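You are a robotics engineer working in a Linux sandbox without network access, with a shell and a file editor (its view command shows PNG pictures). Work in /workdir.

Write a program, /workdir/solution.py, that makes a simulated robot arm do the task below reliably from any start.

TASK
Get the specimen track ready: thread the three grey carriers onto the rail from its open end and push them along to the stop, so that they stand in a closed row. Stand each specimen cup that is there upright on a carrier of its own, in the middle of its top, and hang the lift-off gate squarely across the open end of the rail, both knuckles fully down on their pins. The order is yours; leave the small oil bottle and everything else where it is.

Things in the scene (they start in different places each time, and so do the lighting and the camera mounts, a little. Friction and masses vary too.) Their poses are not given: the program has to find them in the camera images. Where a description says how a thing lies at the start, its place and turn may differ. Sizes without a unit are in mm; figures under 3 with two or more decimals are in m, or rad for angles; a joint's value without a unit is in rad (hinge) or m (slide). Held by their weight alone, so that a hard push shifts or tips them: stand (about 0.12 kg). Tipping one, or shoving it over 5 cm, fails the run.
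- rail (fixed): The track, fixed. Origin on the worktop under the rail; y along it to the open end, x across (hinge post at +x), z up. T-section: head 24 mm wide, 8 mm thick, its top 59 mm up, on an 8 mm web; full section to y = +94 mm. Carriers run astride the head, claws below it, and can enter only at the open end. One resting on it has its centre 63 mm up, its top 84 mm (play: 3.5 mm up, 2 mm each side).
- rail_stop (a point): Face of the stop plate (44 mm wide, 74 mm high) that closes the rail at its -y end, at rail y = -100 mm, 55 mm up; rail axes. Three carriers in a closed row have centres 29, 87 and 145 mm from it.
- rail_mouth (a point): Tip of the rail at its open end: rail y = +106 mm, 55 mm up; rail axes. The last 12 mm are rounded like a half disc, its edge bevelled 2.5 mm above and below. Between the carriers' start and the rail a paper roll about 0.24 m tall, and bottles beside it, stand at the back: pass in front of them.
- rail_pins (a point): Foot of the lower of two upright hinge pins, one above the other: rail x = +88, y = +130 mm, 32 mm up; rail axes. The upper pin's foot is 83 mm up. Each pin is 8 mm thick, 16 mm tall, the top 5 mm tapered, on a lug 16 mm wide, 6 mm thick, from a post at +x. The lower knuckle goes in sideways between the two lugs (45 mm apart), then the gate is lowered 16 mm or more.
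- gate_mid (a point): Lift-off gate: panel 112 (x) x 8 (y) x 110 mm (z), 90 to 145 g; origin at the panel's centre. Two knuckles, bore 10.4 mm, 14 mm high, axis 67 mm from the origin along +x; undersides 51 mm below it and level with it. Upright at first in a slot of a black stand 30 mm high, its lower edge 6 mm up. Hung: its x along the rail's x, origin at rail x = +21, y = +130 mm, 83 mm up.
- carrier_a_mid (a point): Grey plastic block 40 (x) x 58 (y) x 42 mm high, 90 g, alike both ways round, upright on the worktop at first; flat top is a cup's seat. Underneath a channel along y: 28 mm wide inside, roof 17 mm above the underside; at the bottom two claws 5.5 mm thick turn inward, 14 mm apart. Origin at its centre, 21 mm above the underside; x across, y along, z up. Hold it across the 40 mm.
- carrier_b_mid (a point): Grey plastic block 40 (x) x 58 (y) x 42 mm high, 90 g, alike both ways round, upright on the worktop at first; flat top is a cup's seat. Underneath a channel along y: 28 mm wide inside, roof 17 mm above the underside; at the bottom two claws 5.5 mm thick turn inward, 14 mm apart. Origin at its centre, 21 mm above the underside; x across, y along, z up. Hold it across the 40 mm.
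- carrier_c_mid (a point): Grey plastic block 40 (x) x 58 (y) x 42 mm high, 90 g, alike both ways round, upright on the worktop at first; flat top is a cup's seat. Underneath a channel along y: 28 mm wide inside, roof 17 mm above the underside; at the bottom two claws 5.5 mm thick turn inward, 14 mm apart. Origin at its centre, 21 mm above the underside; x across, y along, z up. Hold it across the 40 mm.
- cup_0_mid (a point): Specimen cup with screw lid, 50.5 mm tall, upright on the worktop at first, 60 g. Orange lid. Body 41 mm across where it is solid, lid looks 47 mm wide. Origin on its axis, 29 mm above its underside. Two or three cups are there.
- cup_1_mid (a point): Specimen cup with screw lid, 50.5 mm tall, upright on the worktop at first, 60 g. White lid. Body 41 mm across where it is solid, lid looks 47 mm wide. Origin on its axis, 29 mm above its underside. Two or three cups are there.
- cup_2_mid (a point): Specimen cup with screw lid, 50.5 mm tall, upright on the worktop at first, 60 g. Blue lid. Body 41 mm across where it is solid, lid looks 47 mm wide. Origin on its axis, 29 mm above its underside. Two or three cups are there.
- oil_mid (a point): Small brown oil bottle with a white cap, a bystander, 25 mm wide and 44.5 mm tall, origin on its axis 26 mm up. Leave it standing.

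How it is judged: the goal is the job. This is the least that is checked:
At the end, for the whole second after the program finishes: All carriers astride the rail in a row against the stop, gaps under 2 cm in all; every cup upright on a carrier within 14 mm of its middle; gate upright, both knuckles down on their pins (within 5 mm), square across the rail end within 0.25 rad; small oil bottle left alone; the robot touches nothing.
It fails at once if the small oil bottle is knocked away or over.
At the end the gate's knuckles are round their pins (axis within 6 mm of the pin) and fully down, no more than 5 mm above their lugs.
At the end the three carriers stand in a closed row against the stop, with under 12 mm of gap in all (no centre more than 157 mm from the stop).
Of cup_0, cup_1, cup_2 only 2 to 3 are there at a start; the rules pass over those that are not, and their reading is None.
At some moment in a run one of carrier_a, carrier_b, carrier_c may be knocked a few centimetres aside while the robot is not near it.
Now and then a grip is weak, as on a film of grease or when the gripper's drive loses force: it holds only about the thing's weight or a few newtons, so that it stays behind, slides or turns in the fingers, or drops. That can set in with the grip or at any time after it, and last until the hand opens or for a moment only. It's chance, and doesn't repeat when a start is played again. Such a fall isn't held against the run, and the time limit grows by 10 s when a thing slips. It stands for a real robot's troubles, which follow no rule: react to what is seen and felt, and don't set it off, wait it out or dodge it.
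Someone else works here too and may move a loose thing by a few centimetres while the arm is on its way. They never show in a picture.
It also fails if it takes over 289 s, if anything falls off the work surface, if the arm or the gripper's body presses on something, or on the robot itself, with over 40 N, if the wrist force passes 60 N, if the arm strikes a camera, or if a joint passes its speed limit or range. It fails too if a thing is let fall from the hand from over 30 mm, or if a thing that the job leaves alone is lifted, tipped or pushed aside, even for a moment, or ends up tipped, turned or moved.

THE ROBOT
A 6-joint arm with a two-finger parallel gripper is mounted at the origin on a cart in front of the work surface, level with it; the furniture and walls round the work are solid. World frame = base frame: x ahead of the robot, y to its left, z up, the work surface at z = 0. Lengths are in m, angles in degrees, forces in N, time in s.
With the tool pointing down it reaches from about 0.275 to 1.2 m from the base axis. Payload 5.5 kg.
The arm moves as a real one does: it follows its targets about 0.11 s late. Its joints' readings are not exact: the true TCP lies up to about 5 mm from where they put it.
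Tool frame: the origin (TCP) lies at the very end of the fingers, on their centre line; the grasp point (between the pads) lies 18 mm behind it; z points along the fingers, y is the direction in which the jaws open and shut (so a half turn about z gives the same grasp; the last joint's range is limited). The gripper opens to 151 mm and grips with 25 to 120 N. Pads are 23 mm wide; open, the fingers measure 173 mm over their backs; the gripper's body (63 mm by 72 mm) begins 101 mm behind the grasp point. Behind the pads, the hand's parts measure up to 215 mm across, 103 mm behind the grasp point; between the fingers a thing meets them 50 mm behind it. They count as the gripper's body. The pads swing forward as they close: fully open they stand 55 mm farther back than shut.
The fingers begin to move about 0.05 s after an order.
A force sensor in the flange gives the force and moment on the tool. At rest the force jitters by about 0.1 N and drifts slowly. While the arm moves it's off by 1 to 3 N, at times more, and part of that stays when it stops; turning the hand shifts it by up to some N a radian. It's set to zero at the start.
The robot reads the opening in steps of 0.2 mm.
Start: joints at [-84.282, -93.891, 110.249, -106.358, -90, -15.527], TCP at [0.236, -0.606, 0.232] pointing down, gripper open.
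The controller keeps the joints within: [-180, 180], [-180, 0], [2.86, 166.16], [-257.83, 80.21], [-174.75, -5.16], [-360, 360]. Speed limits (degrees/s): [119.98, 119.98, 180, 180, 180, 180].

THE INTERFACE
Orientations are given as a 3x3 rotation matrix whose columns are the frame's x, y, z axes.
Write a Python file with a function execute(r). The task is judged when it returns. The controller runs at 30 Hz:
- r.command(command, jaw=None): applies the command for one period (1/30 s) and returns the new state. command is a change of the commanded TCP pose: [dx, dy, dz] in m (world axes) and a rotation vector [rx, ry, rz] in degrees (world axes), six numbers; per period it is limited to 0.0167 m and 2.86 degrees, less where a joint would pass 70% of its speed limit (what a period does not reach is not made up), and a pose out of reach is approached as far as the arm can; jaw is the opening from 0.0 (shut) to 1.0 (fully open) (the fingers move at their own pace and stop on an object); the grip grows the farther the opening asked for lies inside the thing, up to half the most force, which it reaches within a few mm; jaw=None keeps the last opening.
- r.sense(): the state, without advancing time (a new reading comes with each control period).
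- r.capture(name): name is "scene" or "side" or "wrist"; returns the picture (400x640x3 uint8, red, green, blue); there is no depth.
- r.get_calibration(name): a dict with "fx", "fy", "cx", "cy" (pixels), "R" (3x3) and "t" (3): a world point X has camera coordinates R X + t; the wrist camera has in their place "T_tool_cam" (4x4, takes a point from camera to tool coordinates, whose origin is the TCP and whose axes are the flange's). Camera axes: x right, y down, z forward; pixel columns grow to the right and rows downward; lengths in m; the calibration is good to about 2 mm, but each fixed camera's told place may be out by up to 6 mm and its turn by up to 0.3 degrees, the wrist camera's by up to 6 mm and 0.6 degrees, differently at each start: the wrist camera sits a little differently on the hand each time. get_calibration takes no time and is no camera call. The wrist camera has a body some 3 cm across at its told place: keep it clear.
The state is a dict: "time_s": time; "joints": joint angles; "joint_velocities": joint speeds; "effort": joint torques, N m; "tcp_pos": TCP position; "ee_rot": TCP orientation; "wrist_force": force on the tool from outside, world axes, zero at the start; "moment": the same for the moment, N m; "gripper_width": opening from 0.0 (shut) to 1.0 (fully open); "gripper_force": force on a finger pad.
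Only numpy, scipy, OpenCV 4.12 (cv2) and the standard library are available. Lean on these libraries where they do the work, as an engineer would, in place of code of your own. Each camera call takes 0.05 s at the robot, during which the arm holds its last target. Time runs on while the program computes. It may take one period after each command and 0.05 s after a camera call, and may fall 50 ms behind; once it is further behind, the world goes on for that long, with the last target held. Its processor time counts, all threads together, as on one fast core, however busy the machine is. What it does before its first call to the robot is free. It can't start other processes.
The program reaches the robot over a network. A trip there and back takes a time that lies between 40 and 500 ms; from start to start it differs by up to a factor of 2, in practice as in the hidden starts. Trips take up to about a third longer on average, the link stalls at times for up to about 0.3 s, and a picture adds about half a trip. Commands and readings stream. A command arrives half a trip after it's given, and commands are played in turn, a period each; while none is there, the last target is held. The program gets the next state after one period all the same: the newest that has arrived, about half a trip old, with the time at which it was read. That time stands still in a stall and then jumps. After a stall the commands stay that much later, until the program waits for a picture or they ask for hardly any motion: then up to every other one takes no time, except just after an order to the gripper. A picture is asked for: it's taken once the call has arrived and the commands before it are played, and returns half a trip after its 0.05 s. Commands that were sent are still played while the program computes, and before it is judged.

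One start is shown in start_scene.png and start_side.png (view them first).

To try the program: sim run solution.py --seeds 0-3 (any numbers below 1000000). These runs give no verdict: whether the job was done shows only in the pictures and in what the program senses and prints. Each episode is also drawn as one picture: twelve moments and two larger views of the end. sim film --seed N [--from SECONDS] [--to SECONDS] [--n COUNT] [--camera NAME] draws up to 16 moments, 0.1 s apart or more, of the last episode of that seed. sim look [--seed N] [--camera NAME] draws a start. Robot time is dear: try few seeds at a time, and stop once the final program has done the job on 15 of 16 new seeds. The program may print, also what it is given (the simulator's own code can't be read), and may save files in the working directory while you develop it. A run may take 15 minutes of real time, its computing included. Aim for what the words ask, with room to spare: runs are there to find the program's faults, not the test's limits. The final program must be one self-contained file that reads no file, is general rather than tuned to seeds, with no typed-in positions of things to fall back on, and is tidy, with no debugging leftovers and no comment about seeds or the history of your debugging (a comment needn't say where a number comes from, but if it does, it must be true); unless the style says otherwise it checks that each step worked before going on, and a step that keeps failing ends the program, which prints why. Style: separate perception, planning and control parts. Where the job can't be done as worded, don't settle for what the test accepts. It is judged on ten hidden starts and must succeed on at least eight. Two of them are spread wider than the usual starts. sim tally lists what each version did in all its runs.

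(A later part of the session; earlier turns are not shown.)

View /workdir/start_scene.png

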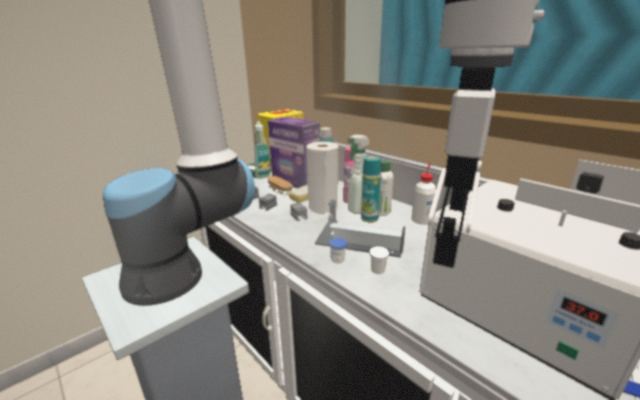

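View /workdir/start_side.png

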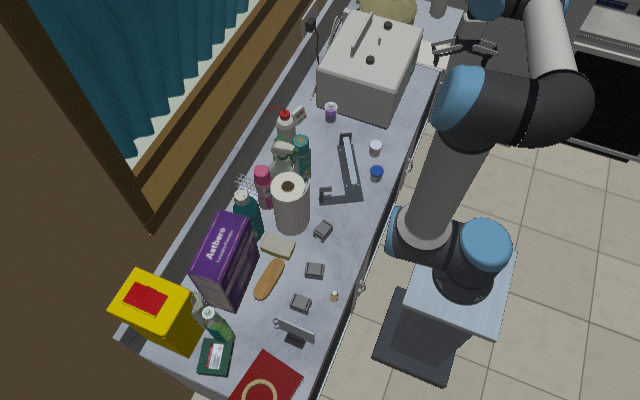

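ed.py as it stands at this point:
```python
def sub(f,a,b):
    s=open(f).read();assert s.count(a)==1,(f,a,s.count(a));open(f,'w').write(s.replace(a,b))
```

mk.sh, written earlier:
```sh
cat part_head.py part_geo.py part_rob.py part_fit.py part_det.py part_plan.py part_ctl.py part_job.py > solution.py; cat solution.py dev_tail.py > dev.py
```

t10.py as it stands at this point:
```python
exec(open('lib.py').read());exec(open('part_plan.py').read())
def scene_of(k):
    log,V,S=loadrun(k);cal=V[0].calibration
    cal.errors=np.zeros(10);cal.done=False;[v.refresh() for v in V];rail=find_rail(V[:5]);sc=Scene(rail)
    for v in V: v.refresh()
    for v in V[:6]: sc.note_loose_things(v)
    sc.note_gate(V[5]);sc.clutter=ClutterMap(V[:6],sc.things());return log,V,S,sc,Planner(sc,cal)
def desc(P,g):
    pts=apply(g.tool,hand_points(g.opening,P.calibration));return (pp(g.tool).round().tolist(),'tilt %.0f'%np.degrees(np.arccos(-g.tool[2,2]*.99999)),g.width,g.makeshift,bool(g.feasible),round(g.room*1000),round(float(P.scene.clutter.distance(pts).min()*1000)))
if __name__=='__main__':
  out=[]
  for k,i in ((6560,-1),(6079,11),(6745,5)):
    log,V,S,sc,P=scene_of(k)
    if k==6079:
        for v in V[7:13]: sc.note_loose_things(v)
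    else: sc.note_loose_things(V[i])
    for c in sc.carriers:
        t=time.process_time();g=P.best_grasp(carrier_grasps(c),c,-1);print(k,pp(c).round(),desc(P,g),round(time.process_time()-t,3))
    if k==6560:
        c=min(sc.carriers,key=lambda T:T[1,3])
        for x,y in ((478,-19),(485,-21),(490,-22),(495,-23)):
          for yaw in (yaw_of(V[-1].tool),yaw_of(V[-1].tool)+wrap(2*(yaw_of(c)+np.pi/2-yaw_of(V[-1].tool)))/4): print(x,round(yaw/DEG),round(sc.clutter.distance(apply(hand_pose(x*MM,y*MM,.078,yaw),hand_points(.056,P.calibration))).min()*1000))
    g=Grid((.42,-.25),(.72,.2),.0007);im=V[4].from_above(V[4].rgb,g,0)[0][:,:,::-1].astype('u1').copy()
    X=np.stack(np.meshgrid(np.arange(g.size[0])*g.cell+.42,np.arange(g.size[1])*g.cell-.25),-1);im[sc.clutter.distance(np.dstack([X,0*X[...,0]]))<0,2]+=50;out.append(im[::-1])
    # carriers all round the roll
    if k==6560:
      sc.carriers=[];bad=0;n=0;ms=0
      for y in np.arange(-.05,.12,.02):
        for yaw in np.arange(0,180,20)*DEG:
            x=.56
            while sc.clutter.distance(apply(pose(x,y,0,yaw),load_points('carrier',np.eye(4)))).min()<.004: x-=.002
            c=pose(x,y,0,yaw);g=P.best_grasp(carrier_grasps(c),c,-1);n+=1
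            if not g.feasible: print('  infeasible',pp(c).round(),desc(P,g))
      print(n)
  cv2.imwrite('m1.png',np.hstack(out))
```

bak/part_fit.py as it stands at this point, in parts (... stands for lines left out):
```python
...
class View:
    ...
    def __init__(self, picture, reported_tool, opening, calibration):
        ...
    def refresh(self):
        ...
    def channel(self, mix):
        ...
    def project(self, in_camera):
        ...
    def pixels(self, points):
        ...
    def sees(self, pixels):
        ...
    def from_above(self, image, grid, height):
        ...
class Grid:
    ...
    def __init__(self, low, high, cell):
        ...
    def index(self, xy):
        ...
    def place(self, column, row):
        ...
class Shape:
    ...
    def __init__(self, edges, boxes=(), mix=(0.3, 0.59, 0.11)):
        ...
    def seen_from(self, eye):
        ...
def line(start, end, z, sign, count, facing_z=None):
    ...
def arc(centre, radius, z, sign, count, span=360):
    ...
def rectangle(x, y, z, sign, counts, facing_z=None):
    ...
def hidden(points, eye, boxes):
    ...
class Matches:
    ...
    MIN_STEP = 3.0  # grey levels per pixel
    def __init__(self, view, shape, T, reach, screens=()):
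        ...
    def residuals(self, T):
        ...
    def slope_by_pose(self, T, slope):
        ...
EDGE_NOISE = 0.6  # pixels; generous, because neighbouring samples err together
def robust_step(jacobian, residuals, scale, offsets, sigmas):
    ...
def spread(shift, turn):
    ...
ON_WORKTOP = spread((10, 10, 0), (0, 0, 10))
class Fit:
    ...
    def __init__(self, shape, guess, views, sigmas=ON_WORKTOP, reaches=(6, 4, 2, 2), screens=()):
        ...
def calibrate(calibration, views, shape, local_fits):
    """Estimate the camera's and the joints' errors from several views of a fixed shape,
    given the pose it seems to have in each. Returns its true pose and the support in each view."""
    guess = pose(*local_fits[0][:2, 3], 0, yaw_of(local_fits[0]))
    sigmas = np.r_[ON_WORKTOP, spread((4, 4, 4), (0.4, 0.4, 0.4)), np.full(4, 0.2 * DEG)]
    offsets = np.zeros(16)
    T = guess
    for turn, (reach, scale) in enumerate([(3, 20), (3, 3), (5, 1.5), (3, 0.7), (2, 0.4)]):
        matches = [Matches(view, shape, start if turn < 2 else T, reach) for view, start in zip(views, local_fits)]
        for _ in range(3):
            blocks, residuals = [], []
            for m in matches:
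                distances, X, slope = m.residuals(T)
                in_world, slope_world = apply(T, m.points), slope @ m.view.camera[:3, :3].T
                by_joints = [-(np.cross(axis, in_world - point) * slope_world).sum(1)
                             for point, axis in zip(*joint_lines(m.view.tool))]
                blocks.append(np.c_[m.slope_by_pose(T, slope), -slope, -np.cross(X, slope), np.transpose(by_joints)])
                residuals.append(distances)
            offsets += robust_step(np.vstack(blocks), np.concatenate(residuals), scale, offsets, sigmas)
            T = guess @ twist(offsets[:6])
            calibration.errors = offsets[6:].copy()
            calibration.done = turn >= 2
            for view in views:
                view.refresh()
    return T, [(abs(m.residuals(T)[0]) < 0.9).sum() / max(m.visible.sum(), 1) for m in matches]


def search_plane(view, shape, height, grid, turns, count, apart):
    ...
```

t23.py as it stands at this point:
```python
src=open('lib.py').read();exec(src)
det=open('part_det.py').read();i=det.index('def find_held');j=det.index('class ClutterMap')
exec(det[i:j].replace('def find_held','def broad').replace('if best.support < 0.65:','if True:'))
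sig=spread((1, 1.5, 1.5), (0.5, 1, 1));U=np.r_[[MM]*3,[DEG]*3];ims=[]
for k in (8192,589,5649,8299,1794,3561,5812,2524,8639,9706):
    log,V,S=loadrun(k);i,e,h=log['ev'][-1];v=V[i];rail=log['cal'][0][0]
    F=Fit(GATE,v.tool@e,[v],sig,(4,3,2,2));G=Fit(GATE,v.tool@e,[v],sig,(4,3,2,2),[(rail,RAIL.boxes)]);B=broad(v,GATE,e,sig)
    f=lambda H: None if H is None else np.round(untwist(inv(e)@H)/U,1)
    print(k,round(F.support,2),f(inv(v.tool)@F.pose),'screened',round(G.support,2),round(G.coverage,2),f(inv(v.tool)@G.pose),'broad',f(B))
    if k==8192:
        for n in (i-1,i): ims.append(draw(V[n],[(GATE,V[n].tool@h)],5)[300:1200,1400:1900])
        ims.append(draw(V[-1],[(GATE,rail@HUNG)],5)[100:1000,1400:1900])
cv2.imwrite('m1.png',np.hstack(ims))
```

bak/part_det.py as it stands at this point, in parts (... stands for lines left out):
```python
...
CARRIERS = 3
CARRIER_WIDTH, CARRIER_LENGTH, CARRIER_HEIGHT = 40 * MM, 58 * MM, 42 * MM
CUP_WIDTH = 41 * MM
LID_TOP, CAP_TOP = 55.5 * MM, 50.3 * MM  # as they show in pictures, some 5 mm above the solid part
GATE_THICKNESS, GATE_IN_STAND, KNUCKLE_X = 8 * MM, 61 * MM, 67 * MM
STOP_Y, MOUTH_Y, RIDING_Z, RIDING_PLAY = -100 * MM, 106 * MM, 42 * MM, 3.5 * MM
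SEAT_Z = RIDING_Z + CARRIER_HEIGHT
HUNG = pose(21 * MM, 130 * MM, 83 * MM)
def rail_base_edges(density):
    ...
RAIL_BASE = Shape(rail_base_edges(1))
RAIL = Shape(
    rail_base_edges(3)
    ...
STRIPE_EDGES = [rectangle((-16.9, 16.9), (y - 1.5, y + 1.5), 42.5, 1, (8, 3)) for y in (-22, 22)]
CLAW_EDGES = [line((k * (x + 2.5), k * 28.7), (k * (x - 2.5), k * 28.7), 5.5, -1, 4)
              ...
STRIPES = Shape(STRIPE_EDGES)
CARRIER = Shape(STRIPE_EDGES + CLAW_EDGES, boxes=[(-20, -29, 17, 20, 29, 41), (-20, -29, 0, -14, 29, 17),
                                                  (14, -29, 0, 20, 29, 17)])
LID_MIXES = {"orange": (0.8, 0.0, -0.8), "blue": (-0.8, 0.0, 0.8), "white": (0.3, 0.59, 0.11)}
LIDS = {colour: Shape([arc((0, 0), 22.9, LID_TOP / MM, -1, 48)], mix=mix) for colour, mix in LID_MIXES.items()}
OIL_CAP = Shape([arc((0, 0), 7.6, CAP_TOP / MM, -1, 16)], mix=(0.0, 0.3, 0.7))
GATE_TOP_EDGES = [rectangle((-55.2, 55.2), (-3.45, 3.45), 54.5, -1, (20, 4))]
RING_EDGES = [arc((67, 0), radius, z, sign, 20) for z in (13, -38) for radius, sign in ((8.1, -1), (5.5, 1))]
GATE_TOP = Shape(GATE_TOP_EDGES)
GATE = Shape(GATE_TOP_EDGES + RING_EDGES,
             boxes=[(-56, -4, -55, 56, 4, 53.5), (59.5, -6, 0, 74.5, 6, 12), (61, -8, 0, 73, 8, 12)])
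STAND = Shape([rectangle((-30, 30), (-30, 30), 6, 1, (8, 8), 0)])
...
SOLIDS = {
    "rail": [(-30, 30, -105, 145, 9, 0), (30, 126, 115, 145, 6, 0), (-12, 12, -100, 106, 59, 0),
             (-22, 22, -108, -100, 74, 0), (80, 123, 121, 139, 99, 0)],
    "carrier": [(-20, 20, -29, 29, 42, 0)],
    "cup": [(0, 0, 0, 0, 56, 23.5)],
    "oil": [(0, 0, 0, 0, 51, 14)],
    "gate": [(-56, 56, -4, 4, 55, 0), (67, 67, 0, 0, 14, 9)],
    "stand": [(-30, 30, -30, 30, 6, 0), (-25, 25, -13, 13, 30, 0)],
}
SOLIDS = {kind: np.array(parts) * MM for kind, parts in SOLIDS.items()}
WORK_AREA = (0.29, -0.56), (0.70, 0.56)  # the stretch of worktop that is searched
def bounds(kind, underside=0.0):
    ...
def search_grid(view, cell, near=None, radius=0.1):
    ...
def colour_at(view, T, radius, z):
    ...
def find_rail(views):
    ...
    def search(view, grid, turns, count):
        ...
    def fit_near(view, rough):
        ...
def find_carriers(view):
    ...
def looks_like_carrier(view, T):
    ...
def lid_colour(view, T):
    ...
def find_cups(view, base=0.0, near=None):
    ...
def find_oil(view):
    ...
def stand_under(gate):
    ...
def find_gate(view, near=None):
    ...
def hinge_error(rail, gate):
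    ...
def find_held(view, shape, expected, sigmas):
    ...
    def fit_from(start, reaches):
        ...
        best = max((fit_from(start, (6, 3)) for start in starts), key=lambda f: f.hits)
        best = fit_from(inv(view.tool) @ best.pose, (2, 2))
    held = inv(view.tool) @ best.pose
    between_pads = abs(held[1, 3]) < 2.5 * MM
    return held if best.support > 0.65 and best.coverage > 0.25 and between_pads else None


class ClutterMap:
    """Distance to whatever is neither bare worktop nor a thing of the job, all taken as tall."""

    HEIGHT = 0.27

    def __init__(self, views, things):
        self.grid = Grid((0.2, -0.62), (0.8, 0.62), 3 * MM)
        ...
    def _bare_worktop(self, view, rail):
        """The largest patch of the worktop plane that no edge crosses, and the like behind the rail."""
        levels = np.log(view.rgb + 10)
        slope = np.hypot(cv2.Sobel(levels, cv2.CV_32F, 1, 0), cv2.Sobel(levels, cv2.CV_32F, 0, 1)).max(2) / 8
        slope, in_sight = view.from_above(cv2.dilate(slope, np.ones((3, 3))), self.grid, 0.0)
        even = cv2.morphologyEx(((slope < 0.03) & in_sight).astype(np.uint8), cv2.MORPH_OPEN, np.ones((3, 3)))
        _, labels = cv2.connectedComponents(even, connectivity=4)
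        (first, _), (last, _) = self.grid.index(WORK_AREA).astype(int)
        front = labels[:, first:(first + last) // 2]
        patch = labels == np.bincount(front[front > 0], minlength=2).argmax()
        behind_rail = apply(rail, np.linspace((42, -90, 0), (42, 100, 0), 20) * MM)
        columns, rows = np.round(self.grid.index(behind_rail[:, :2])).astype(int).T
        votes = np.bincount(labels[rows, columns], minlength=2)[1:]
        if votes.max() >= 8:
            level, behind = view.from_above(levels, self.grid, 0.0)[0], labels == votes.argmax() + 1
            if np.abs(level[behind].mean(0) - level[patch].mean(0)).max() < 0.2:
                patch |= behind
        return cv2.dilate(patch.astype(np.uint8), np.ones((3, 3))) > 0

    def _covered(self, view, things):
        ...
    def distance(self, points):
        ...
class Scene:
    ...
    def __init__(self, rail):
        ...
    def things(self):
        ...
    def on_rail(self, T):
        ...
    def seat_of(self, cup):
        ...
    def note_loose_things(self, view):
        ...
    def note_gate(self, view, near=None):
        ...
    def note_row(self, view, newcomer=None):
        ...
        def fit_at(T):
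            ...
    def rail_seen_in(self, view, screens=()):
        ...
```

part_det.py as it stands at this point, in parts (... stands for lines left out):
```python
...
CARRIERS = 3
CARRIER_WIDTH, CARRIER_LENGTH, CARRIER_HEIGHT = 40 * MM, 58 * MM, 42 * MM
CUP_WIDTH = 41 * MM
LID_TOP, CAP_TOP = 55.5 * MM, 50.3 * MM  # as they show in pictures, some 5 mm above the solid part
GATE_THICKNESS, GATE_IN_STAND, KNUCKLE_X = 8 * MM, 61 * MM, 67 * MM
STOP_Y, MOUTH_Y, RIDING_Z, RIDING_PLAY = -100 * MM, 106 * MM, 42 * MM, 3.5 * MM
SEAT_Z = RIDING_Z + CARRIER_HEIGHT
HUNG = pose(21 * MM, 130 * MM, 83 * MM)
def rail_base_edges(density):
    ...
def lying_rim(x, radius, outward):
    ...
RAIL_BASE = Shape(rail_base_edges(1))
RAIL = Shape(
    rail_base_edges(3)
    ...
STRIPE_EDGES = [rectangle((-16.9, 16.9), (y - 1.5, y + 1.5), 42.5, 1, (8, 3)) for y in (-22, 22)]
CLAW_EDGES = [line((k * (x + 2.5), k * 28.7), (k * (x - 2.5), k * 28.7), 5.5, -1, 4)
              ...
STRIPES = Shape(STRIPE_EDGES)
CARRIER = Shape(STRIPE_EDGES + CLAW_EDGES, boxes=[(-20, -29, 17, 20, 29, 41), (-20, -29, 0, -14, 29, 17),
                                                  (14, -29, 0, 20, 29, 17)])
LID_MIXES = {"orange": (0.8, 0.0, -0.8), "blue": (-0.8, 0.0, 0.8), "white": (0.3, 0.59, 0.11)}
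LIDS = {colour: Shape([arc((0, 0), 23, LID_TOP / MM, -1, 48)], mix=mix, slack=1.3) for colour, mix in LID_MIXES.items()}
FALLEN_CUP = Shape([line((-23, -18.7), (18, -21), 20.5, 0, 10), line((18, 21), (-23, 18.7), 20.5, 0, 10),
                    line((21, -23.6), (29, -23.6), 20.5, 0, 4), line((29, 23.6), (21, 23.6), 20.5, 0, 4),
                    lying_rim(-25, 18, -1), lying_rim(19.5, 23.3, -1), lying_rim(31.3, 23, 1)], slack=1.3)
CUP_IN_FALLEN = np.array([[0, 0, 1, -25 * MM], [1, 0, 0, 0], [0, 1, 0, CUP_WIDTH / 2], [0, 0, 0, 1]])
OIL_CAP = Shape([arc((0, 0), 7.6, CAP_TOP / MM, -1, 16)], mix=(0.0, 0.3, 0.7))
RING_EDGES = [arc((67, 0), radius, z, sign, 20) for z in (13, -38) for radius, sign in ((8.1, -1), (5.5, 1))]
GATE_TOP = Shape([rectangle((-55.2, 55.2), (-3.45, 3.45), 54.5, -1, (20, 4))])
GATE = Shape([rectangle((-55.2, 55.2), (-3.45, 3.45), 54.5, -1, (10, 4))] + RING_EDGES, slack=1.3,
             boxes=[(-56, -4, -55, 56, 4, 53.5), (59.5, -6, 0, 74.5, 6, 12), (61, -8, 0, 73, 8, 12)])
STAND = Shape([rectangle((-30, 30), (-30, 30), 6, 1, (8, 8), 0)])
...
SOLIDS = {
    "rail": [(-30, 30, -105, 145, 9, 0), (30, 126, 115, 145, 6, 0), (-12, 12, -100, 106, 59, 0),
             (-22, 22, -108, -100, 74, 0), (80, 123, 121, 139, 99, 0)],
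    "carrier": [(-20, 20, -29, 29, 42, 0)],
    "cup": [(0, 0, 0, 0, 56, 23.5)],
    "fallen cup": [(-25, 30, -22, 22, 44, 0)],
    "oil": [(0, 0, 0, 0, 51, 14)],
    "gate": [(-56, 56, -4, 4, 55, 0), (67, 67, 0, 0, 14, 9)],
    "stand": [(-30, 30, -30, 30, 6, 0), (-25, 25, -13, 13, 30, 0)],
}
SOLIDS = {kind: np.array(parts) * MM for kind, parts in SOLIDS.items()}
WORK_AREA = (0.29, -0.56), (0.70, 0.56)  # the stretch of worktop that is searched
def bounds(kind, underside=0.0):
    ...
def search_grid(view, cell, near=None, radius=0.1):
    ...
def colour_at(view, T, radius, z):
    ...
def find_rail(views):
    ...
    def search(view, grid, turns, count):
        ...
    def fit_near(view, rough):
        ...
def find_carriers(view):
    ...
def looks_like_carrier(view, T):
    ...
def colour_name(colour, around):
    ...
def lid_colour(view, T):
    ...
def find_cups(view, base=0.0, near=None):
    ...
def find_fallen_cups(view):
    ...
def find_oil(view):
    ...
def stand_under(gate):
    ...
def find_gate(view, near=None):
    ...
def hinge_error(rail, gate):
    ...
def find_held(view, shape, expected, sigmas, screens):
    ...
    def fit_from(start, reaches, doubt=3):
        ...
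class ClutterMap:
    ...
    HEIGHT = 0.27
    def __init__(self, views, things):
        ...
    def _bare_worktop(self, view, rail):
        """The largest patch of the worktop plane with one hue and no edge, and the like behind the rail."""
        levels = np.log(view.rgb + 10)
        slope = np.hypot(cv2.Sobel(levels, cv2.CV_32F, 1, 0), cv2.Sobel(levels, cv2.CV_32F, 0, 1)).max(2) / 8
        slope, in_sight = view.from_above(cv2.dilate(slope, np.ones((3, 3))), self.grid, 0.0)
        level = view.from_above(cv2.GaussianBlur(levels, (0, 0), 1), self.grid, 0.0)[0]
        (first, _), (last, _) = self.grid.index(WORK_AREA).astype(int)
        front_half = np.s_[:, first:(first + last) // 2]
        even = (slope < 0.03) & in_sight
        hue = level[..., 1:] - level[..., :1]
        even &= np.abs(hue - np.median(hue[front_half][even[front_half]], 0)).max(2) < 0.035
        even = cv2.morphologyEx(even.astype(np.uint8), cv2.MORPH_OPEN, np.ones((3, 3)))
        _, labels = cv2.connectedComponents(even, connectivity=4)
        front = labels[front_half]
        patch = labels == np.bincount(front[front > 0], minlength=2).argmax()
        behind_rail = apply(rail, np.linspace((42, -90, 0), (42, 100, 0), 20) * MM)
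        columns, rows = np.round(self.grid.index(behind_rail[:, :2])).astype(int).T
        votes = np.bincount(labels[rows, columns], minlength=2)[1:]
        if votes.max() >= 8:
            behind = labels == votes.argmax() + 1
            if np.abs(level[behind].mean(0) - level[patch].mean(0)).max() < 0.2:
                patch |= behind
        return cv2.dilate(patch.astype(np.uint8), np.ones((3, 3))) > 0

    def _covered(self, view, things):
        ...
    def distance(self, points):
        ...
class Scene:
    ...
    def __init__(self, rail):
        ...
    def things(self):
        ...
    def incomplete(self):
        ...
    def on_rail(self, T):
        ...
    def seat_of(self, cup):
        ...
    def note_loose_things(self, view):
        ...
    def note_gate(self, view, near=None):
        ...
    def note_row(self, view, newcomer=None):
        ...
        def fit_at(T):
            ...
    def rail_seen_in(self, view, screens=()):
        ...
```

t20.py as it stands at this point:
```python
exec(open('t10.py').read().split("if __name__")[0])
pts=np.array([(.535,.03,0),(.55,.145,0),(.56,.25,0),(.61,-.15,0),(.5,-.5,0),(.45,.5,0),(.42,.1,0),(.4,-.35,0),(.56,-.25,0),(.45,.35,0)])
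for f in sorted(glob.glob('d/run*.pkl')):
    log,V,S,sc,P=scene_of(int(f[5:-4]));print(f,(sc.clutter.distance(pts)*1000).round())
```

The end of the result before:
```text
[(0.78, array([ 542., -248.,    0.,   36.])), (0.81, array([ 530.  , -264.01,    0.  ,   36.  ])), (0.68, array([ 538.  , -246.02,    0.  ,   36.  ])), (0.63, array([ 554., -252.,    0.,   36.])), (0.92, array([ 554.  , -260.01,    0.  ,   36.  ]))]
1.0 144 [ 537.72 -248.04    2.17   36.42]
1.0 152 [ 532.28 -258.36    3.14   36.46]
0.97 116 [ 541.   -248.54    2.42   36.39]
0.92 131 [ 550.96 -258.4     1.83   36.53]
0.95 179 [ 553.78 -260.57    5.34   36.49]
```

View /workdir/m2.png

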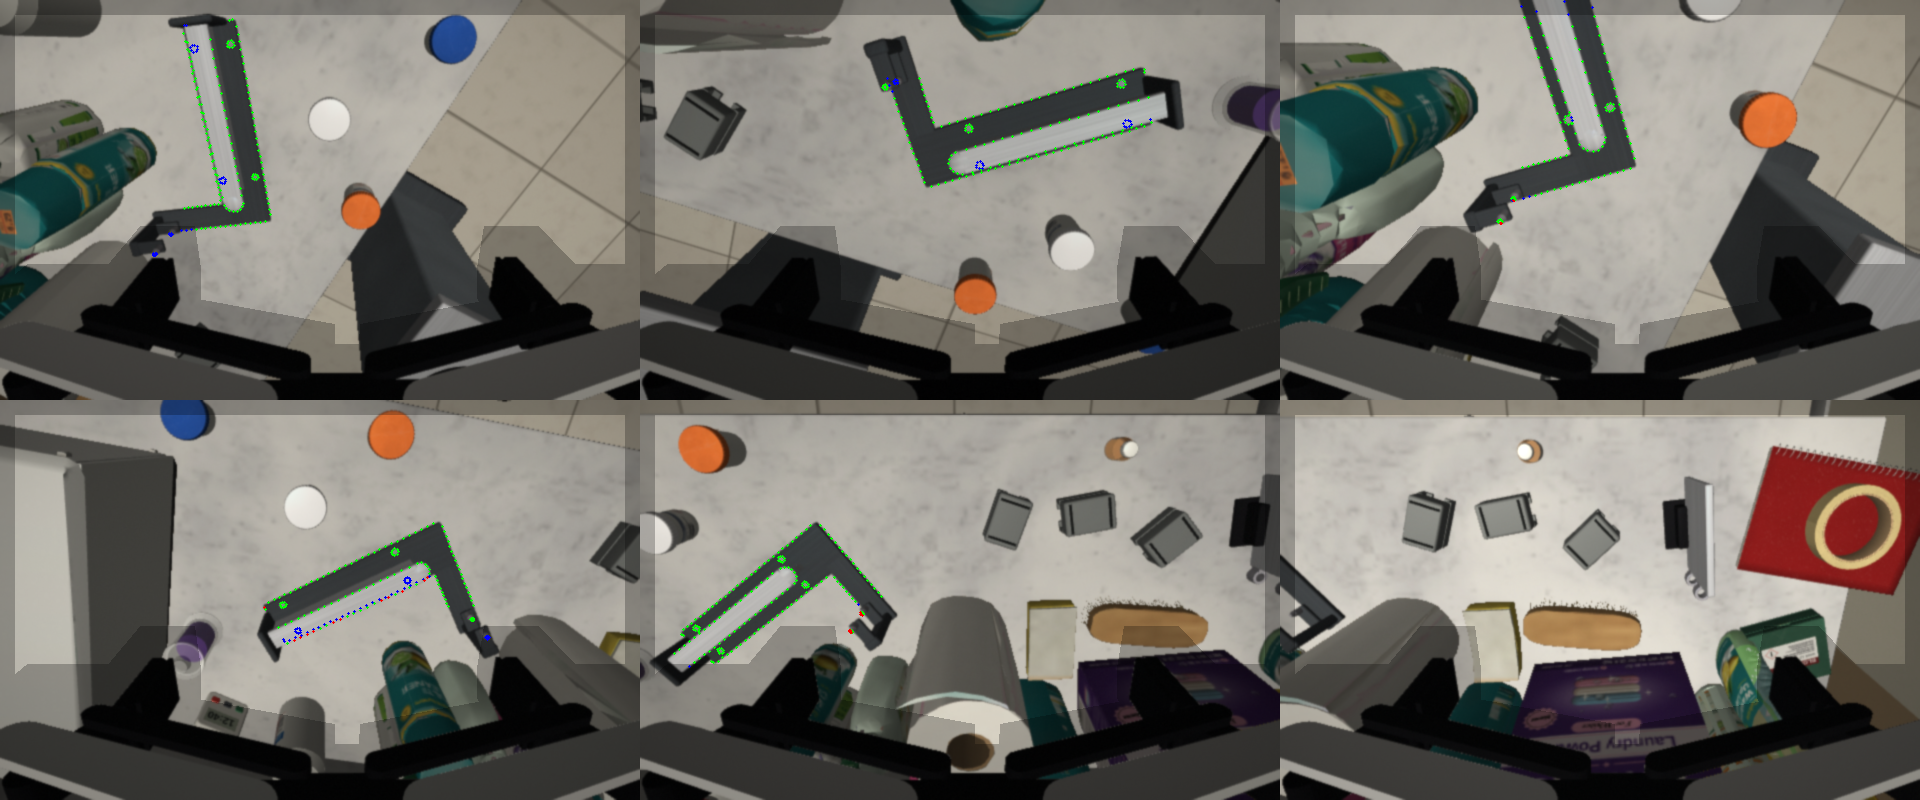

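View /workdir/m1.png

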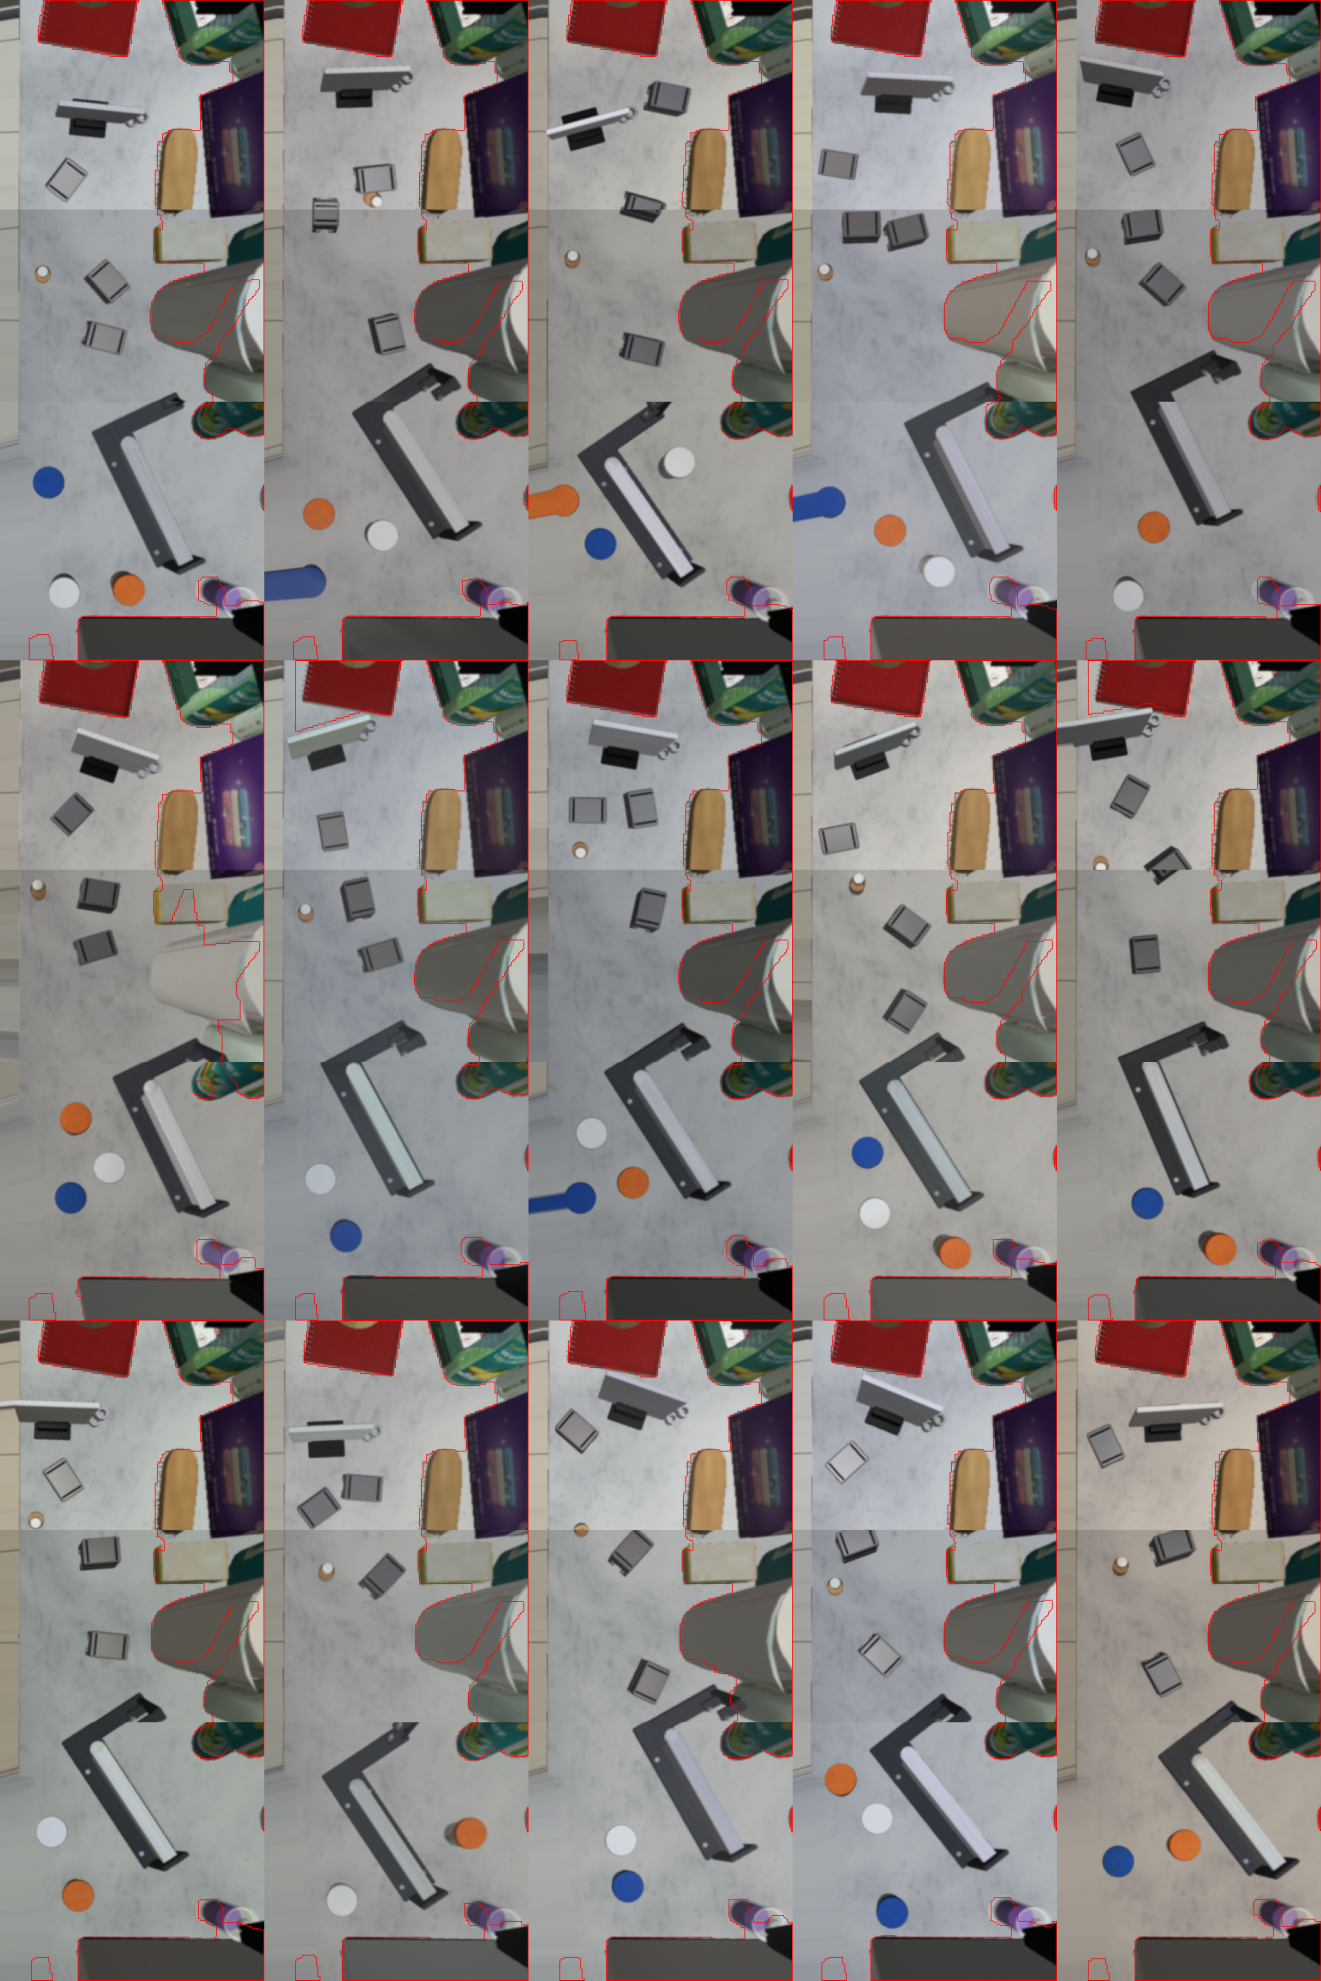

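```bash
cd /workdir && cat > t28.py <<'E'
exec(open('t10.py').read().split("if __name__")[0])
log,V,S,sc,P=scene_of(2118);rows=[]
for i in (0,2,4,5):
    v=V[i];L=np.log(v.rgb+10);g=L.mean(2);hue=cv2.GaussianBlur(L[...,0]-L[...,2],(0,0),1.5);hue-=np.median(hue[20:180])
    gs=cv2.GaussianBlur(g,(0,0),1.);sl=np.hypot(cv2.Sobel(gs,5,1,0),cv2.Sobel(gs,5,0,1))/8
    n=lambda x:cv2.cvtColor(np.clip(x,0,255).astype('u1'),8)
    rows.append(np.hstack([draw(v,[],1),n(128+hue*2500),n(sl*10000)]))
    print(i,sc.clutter._bare_worktop(v,sc.rail)[tuple(np.round(sc.clutter.grid.index([(.56,.03),(.6,.03),(.56,.12)])).astype(int).T[::-1])])
cv2.imwrite('m1.png',np.vstack(rows))
E
python3 t28.py; cat > t29.py <<'E'
s=open('part_fit.py').read().replace("            for view in views:\n                view.refresh()","            for view in views:\n                view.refresh()\n            print(turn,offsets[[0,1,*range(6,16)]]*1000,[round(float(np.median(abs(m.residuals(T)[0]))),1) for m in matches])")
exec(open('lib.py').read());exec(s)
log,V,S=loadrun(2623);print(find_rail(V[:5]))
E
python3 t29.py
```

View /workdir/m1.png

```text
0 [False False False]
2 [False False False]
4 [ True  True False]
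5 [ True False False]
0 [-2.5  -7.42  1.34 -5.01 -1.11  7.4   1.24  2.8   0.61  1.68  1.31  1.08] [0.3, 0.5, 0.4, 0.5, 0.8]
0 [-2.54 -7.48  1.36 -5.07 -1.    7.57  1.36  3.08  0.65  1.76  1.38  1.22] [0.3, 0.4, 0.4, 0.4, 0.8]
0 [-2.54 -7.48  1.36 -5.07 -1.    7.57  1.36  3.09  0.65  1.76  1.38  1.22] [0.3, 0.4, 0.4, 0.4, 0.8]
1 [-3.82 -7.95  3.03 -8.52 -3.06 12.41 -0.2   5.56  0.69  3.1   2.89  2.67] [0.2, 0.4, 2.8, 1.4, 4.0]
1 [-3.88 -7.39  3.37 -9.29 -3.23 13.85 -0.64  7.32  1.01  3.82  3.74  3.65] [0.3, 0.5, 1.9, 0.8, 2.0]
1 [-4.06 -7.32  3.6  -9.79 -3.19 14.37 -1.11  7.65  1.21  4.12  3.9   3.79] [0.3, 0.5, 1.6, 1.2, 1.4]
2 [ -9.13  -7.5    3.2  -10.66  -2.45   7.55   2.06   9.19   1.86   4.29   5.57  -1.13] [0.5, 0.8, 0.8, 1.0, 0.9]
2 [ -9.74  -9.47   4.33 -10.18  -3.35   8.27   0.67   8.2    1.86   2.8    5.    -2.19] [0.3, 0.7, 0.5, 0.5, 0.2]
2 [-10.36 -10.38   4.89 -10.07  -3.53   8.76  -0.3    8.38   0.78   2.41   4.72  -3.27] [0.3, 0.7, 0.4, 0.4, 0.1]
3 [-11.57 -12.37   6.26 -10.62  -1.76   9.07  -3.35  10.48  -0.63  -0.66   6.03  -5.35] [0.2, 0.5, 0.2, 0.3, 0.1]
3 [-11.79 -12.58   6.41 -10.59  -1.57   9.31  -3.65  10.62  -1.38  -0.87   6.16  -5.74] [0.1, 0.4, 0.2, 0.3, 0.1]
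3 [-11.8  -12.58   6.42 -10.54  -1.54   9.39  -3.67  10.59  -1.66  -0.84   6.16  -5.81] [0.1, 0.4, 0.2, 0.3, 0.1]
4 [-10.95 -11.94   5.88 -10.    -1.77   9.85  -2.59   9.57  -2.06  -0.31   6.05  -4.89] [0.1, 0.3, 0.2, 0.3, 0.1]
4 [-10.18 -11.47   5.51  -9.51  -1.66  10.33  -1.98   8.9   -2.21  -0.3    6.27  -4.07] [0.1, 0.3, 0.2, 0.3, 0.1]
4 [ -9.71 -11.14   5.32  -9.16  -1.57  10.58  -1.76   8.49  -2.37  -0.17   6.25  -3.64] [0.1, 0.3, 0.2, 0.3, 0.1]
None
```

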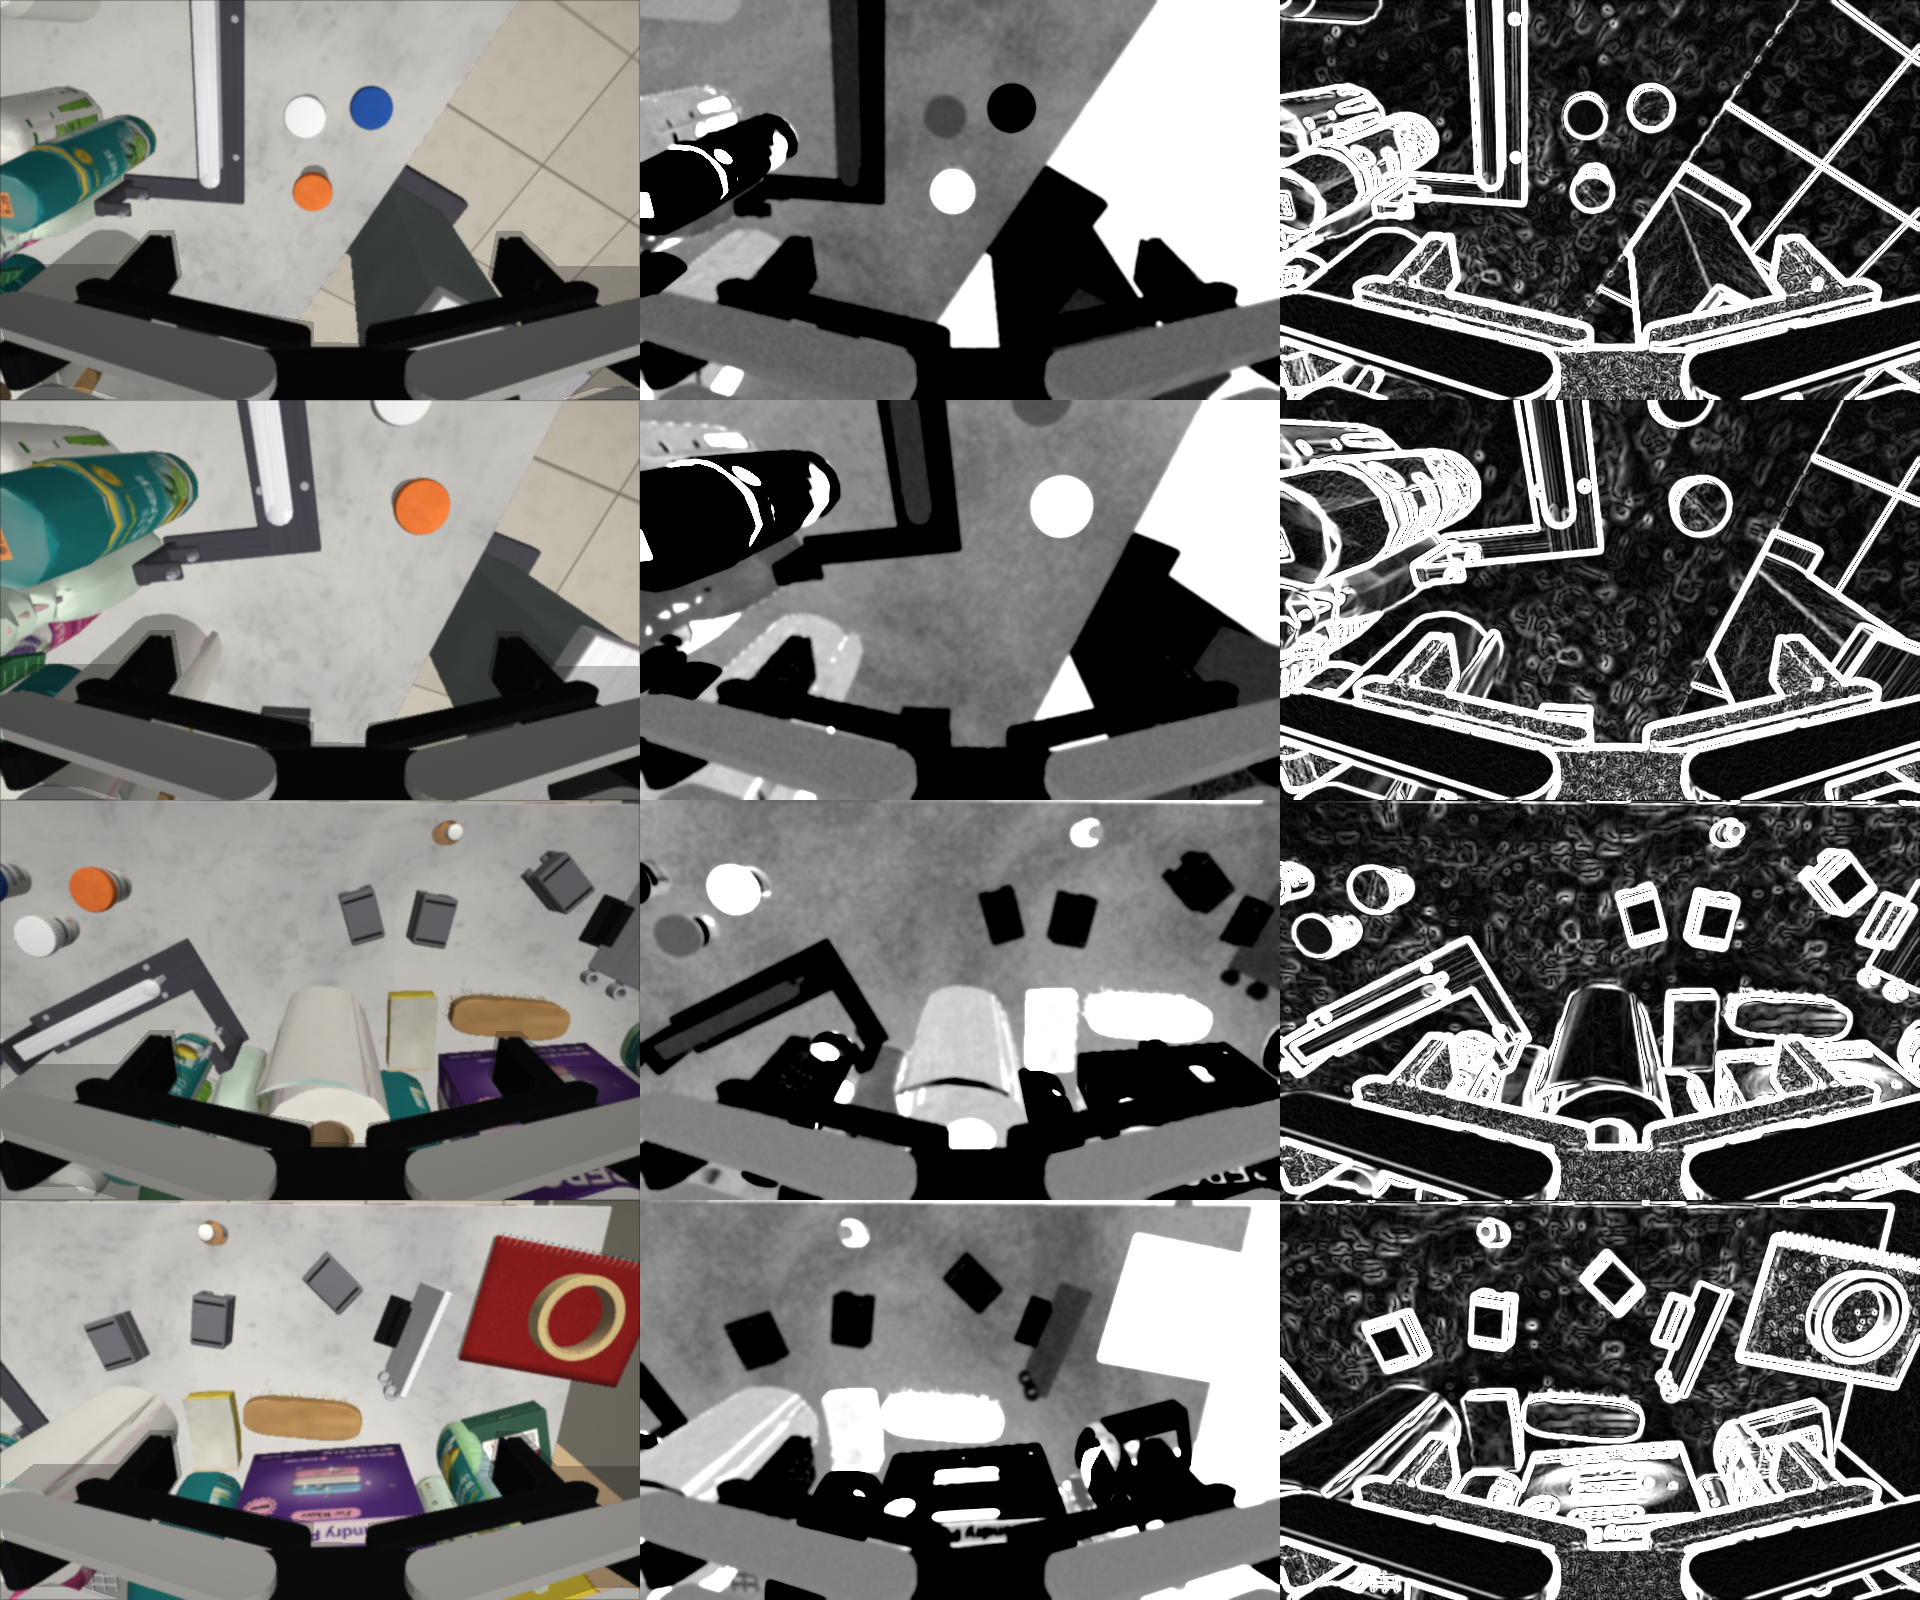

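```bash
cd /workdir && python3 - <<'E'
from ed import sub
F='part_fit.py';D='part_det.py'
sub(F,'''    for turn, (reach, scale) in enumerate([(3, 20), (3, 3), (5, 1.5), (3, 0.7), (2, 0.4)]):
        matches = [Matches(view, shape, start if turn < 2 else T, reach) for view, start in zip(views, local_fits)]
''','''    matches = [Matches(view, shape, start, 3) for view, start in zip(views, local_fits)]
    for reach, scale in (None, 20), (None, 3), (None, 1), (3, 0.7), (2, 0.4):
        if reach:  # by now the views agree well enough to match edges at one common pose
            matches = [Matches(view, shape, T, reach) for view in views]
''')
sub(F,'calibration.done = turn >= 2','calibration.done = scale <= 1')
a=open(D).read();i=a.index('        levels = np.log(view.rgb + 10)');j=a.index('        even = cv2.morphologyEx(even.astype')
a=a[:i]+'''        levels = np.log(view.rgb + 10)
        hues = cv2.GaussianBlur(levels[..., 1:] - levels[..., :1], (0, 0), 1.5)
        edges = np.maximum(steepness(levels) / 0.024, steepness(hues) / 0.0035)
        edges, in_sight = view.from_above(cv2.dilate(edges, np.ones((3, 3))), self.grid, 0.0)
        level, hue = (view.from_above(image, self.grid, 0.0)[0] for image in (levels, hues))
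        (first, _), (last, _) = self.grid.index(WORK_AREA).astype(int)
        front_half = np.s_[:, first:(first + last) // 2]
        even = (edges < 1) & in_sight
        even &= np.abs(hue - np.median(hue[front_half][even[front_half]], 0)).max(2) < 0.035
'''+a[j:]
a=a.replace('''class ClutterMap:''','''def steepness(image):
    """Change per pixel, in the channel where it is largest."""
    return np.hypot(cv2.Sobel(image, cv2.CV_32F, 1, 0), cv2.Sobel(image, cv2.CV_32F, 0, 1)).max(2) / 8


class ClutterMap:''')
open(D,'w').write(a)
E
sh mk.sh; cat > t20.py <<'E'
exec(open('t10.py').read().split("if __name__")[0])
pts=np.array([(.535,.03,0),(.58,.03,0),(.55,.145,0),(.56,.25,0),(.61,-.15,0),(.5,-.5,0),(.45,.5,0),(.42,.1,0),(.4,-.35,0),(.56,-.25,0),(.45,.35,0),(.55,-.05,0),(.35,-.1,0),(.6,-.35,0)])
for f in sorted(glob.glob('d/run*.pkl')):
    k=int(f[5:-4])
    if k<4: continue
    log,V,S,sc,P=scene_of(k);v=V[4];L=np.log(v.rgb+10);h=steepness(cv2.GaussianBlur(L[...,1:]-L[...,:1],(0,0),1.5))[20:130,150:300];l=steepness(L)[20:130,150:300]
    sp=[np.ptp([pp(f[c])[:2] for f in map(find_cups,V[:4]) if c in f],axis=0).max() for c in sc.cups]
    print('%5d'%k,(sc.clutter.distance(pts)*1000).round().astype(int),'sup %.2f'%min(Fit(RAIL,sc.rail,[v],spread((0,0,0),(0,0,0)),(2,)).support for v in V[:5]),'cups %.1f'%max(sp),'noise %.4f %.4f'%(np.percentile(h,75),np.percentile(l,75)),len(sc.carriers),sc.gate is not None,sc.oil is not None)
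E
python3 t20.py
```

```text
 1794 [ -6 -49 -21 -24 -13 -24 -40 120 132  89 101  37 206  65] sup 0.96 cups 0.7 noise 0.0011 0.0066 3 True True
 2118 [ -8 -49 -21 -25 -13 -24 -42 118 132  86 100  35 204  66] sup 0.94 cups 0.9 noise 0.0010 0.0064 3 True True
 2482 [ -6 -50 -21 -24 -13 -24 -41 119 132  88 102  36 206  72] sup 0.87 cups 0.3 noise 0.0010 0.0063 3 True True
 2524 [ -9 -52 -21 -24 -13 -24 -41 120 130  88 102  24 204  64] sup 0.97 cups 0.6 noise 0.0008 0.0061 3 True True
 2623 [ -7 -50 -21 -24 -13 -24 -41 119 132  88 102  36 206  64] sup 0.86 cups 1.0 noise 0.0011 0.0065 3 True True
 3083 [ -7 -49 -21 -24 -13 -24 -40 119 132  89 100  36 206  66] sup 0.97 cups 0.6 noise 0.0011 0.0066 3 True True
 3200 [ -9 -52 -21 -24 -13 -24 -41 119 132  89 100  36 206  67] sup 0.82 cups 0.6 noise 0.0009 0.0058 3 True True
 3530 [ -8 -49 -21 -24 -13 -25 -41 119 132  89 100  37 206  69] sup 0.96 cups 0.7 noise 0.0011 0.0069 3 True True
 3561 [ -9 -52 -21 -24 -13 -24 -41 119 131  89 101  36 204  64] sup 0.95 cups 0.6 noise 0.0008 0.0057 3 True True
 4661 [ -9 -52 -21 -26 -13 -24 -41 119 131  89 100  36 204  64] sup 0.97 cups 4.7 noise 0.0010 0.0075 3 True True
 5287 [ -9 -51 -21 -24 -12 -24 -36 119 132  88 101  35 204  64] sup 0.84 cups 1.2 noise 0.0008 0.0059 3 True True
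 5424 [ -9 -52 -21 -24 -13 -24 -41 119 132  89 101  35 204  64] sup 0.96 cups 0.9 noise 0.0011 0.0077 3 True True
 5471 [ -8 -49 -21 -25 -13 -24 -41 119 130  89 100  36 206  67] sup 0.95 cups 0.7 noise 0.0010 0.0069 3 True True
 5593 [ -9 -52 -21 -24 -13 -27 -34 119 130  89 100  36 204  64] sup 0.93 cups 0.5 noise 0.0010 0.0079 3 True True
 5649 [ -9 -52 -21 -25 -12 -24 -41 120 131  89 101  36 204  64] sup 0.95 cups 0.9 noise 0.0009 0.0062 3 True True
 5812 [ -8 -50 -21 -23 -13 -24 -41 119 132  88 101  36 206  67] sup 0.95 cups 0.6 noise 0.0009 0.0063 3 True True
 5820 [ -9 -51 -21 -24 -13 -24 -41 119 132  88 101  36 206  67] sup 0.96 cups 0.8 noise 0.0008 0.0058 3 True True
  589 [ -9 -52 -21 -25 -13 -24 -41 119 132  89 101  36 206  64] sup 0.94 cups 0.4 noise 0.0008 0.0059 3 True True
 6079 [ -9 -50 -21 -25 -13 -24 -41 119 132  89 101  36 206  67] sup 0.97 cups 0.7 noise 0.0009 0.0062 3 True True
  612 [ -9 -51 -21 -24 -13 -24 -42 119 132  88 101  35 204  64] sup 0.85 cups 0.9 noise 0.0009 0.0062 3 True True
 6262 [ -9 -52 -21 -25 -13 -24 -41 119 132  89 101  36 204  64] sup 0.95 cups 0.5 noise 0.0009 0.0064 3 True True
 6444 [ -9 -49 -21 -24 -13 -24 -41 119 131  89 100  36 204  64] sup 0.85 cups 0.9 noise 0.0008 0.0063 3 True True
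 6479 [ -9 -49 -21 -25 -13 -24 -36 119 130  89 100  36 206  64] sup 0.86 cups 0.5 noise 0.0009 0.0065 3 True True
 6560 [ -7 -50 -21 -25 -13 -24 -41 119 131  87 101  36 206  66] sup 0.92 cups 0.8 noise 0.0010 0.0063 3 True True
 6745 [ -6 -49 -21 -24 -12 -24 -39 120 130  91 101  37 206  65] sup 0.88 cups 0.8 noise 0.0009 0.0063 3 True True
 6787 [ -6 -49 -21 -24 -13 -24 -26 119 132  89 100  37 206  67] sup 0.91 cups 0.8 noise 0.0014 0.0088 3 True True
 7243 [ -9 -52 -21 -24 -13 -24 -42 119 129  89 101  36 204  64] sup 0.95 cups 0.3 noise 0.0009 0.0069 3 True True
 8192 [ -6 -49 -21 -25 -12 -24 -40 119 132  91 101  37 207  64] sup 0.94 cups 0.4 noise 0.0011 0.0071 3 True True
 8299 [ -9 -52 -21 -24 -13 -24 -41 119 132  89 101  36 206  64] sup 0.86 cups 0.6 noise 0.0009 0.0068 3 True True
 8312 [ -9 -49 -21 -24 -13 -24 -41 119 132  89 101  36 206  67] sup 0.84 cups 0.9 noise 0.0011 0.0074 3 True True
 8419 [ -9 -52 -21 -26 -13 -24 -41 119 130  89 100  36 206  64] sup 0.89 cups 0.7 noise 0.0009 0.0064 3 True True
 8639 [ -9 -52 -21 -25 -13 -24 -41 118 130  88 101  36 204  64] sup 0.96 cups 0.4 noise 0.0008 0.0062 3 True True
 8911 [ -9 -52 -21 -27 -13 -25 -41 118 132  89  98  35 204  61] sup 0.83 cups 0.8 noise 0.0008 0.0055 3 True True
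 9131 [ -9 -49 -21 -24 -13 -24 -41 119 130  89 101  36 206  67] sup 0.97 cups 0.7 noise 0.0008 0.0058 3 True True
 9252 [ -7 -49 -21 -24 -12 -24 -40 119 132  88 101  36 206  67] sup 0.81 cups 0.7 noise 0.0013 0.0081 3 True True
 9401 [ -9 -50 -21 -25 -15 -24 -42 118 131  88  98  36 204  67] sup 0.85 cups 0.5 noise 0.0010 0.0075 3 True True
 9492 [ -9 -49 -21 -25 -13 -24 -33 120 132  89 101  36 206  64] sup 0.85 cups 0.7 noise 0.0009 0.0065 3 True True
 9706 [ -9 -52 -21 -25 -13 -24 -42 119 132  88 101  36 204  64] sup 0.97 cups 0.4 noise 0.0008 0.0060 3 True True
```

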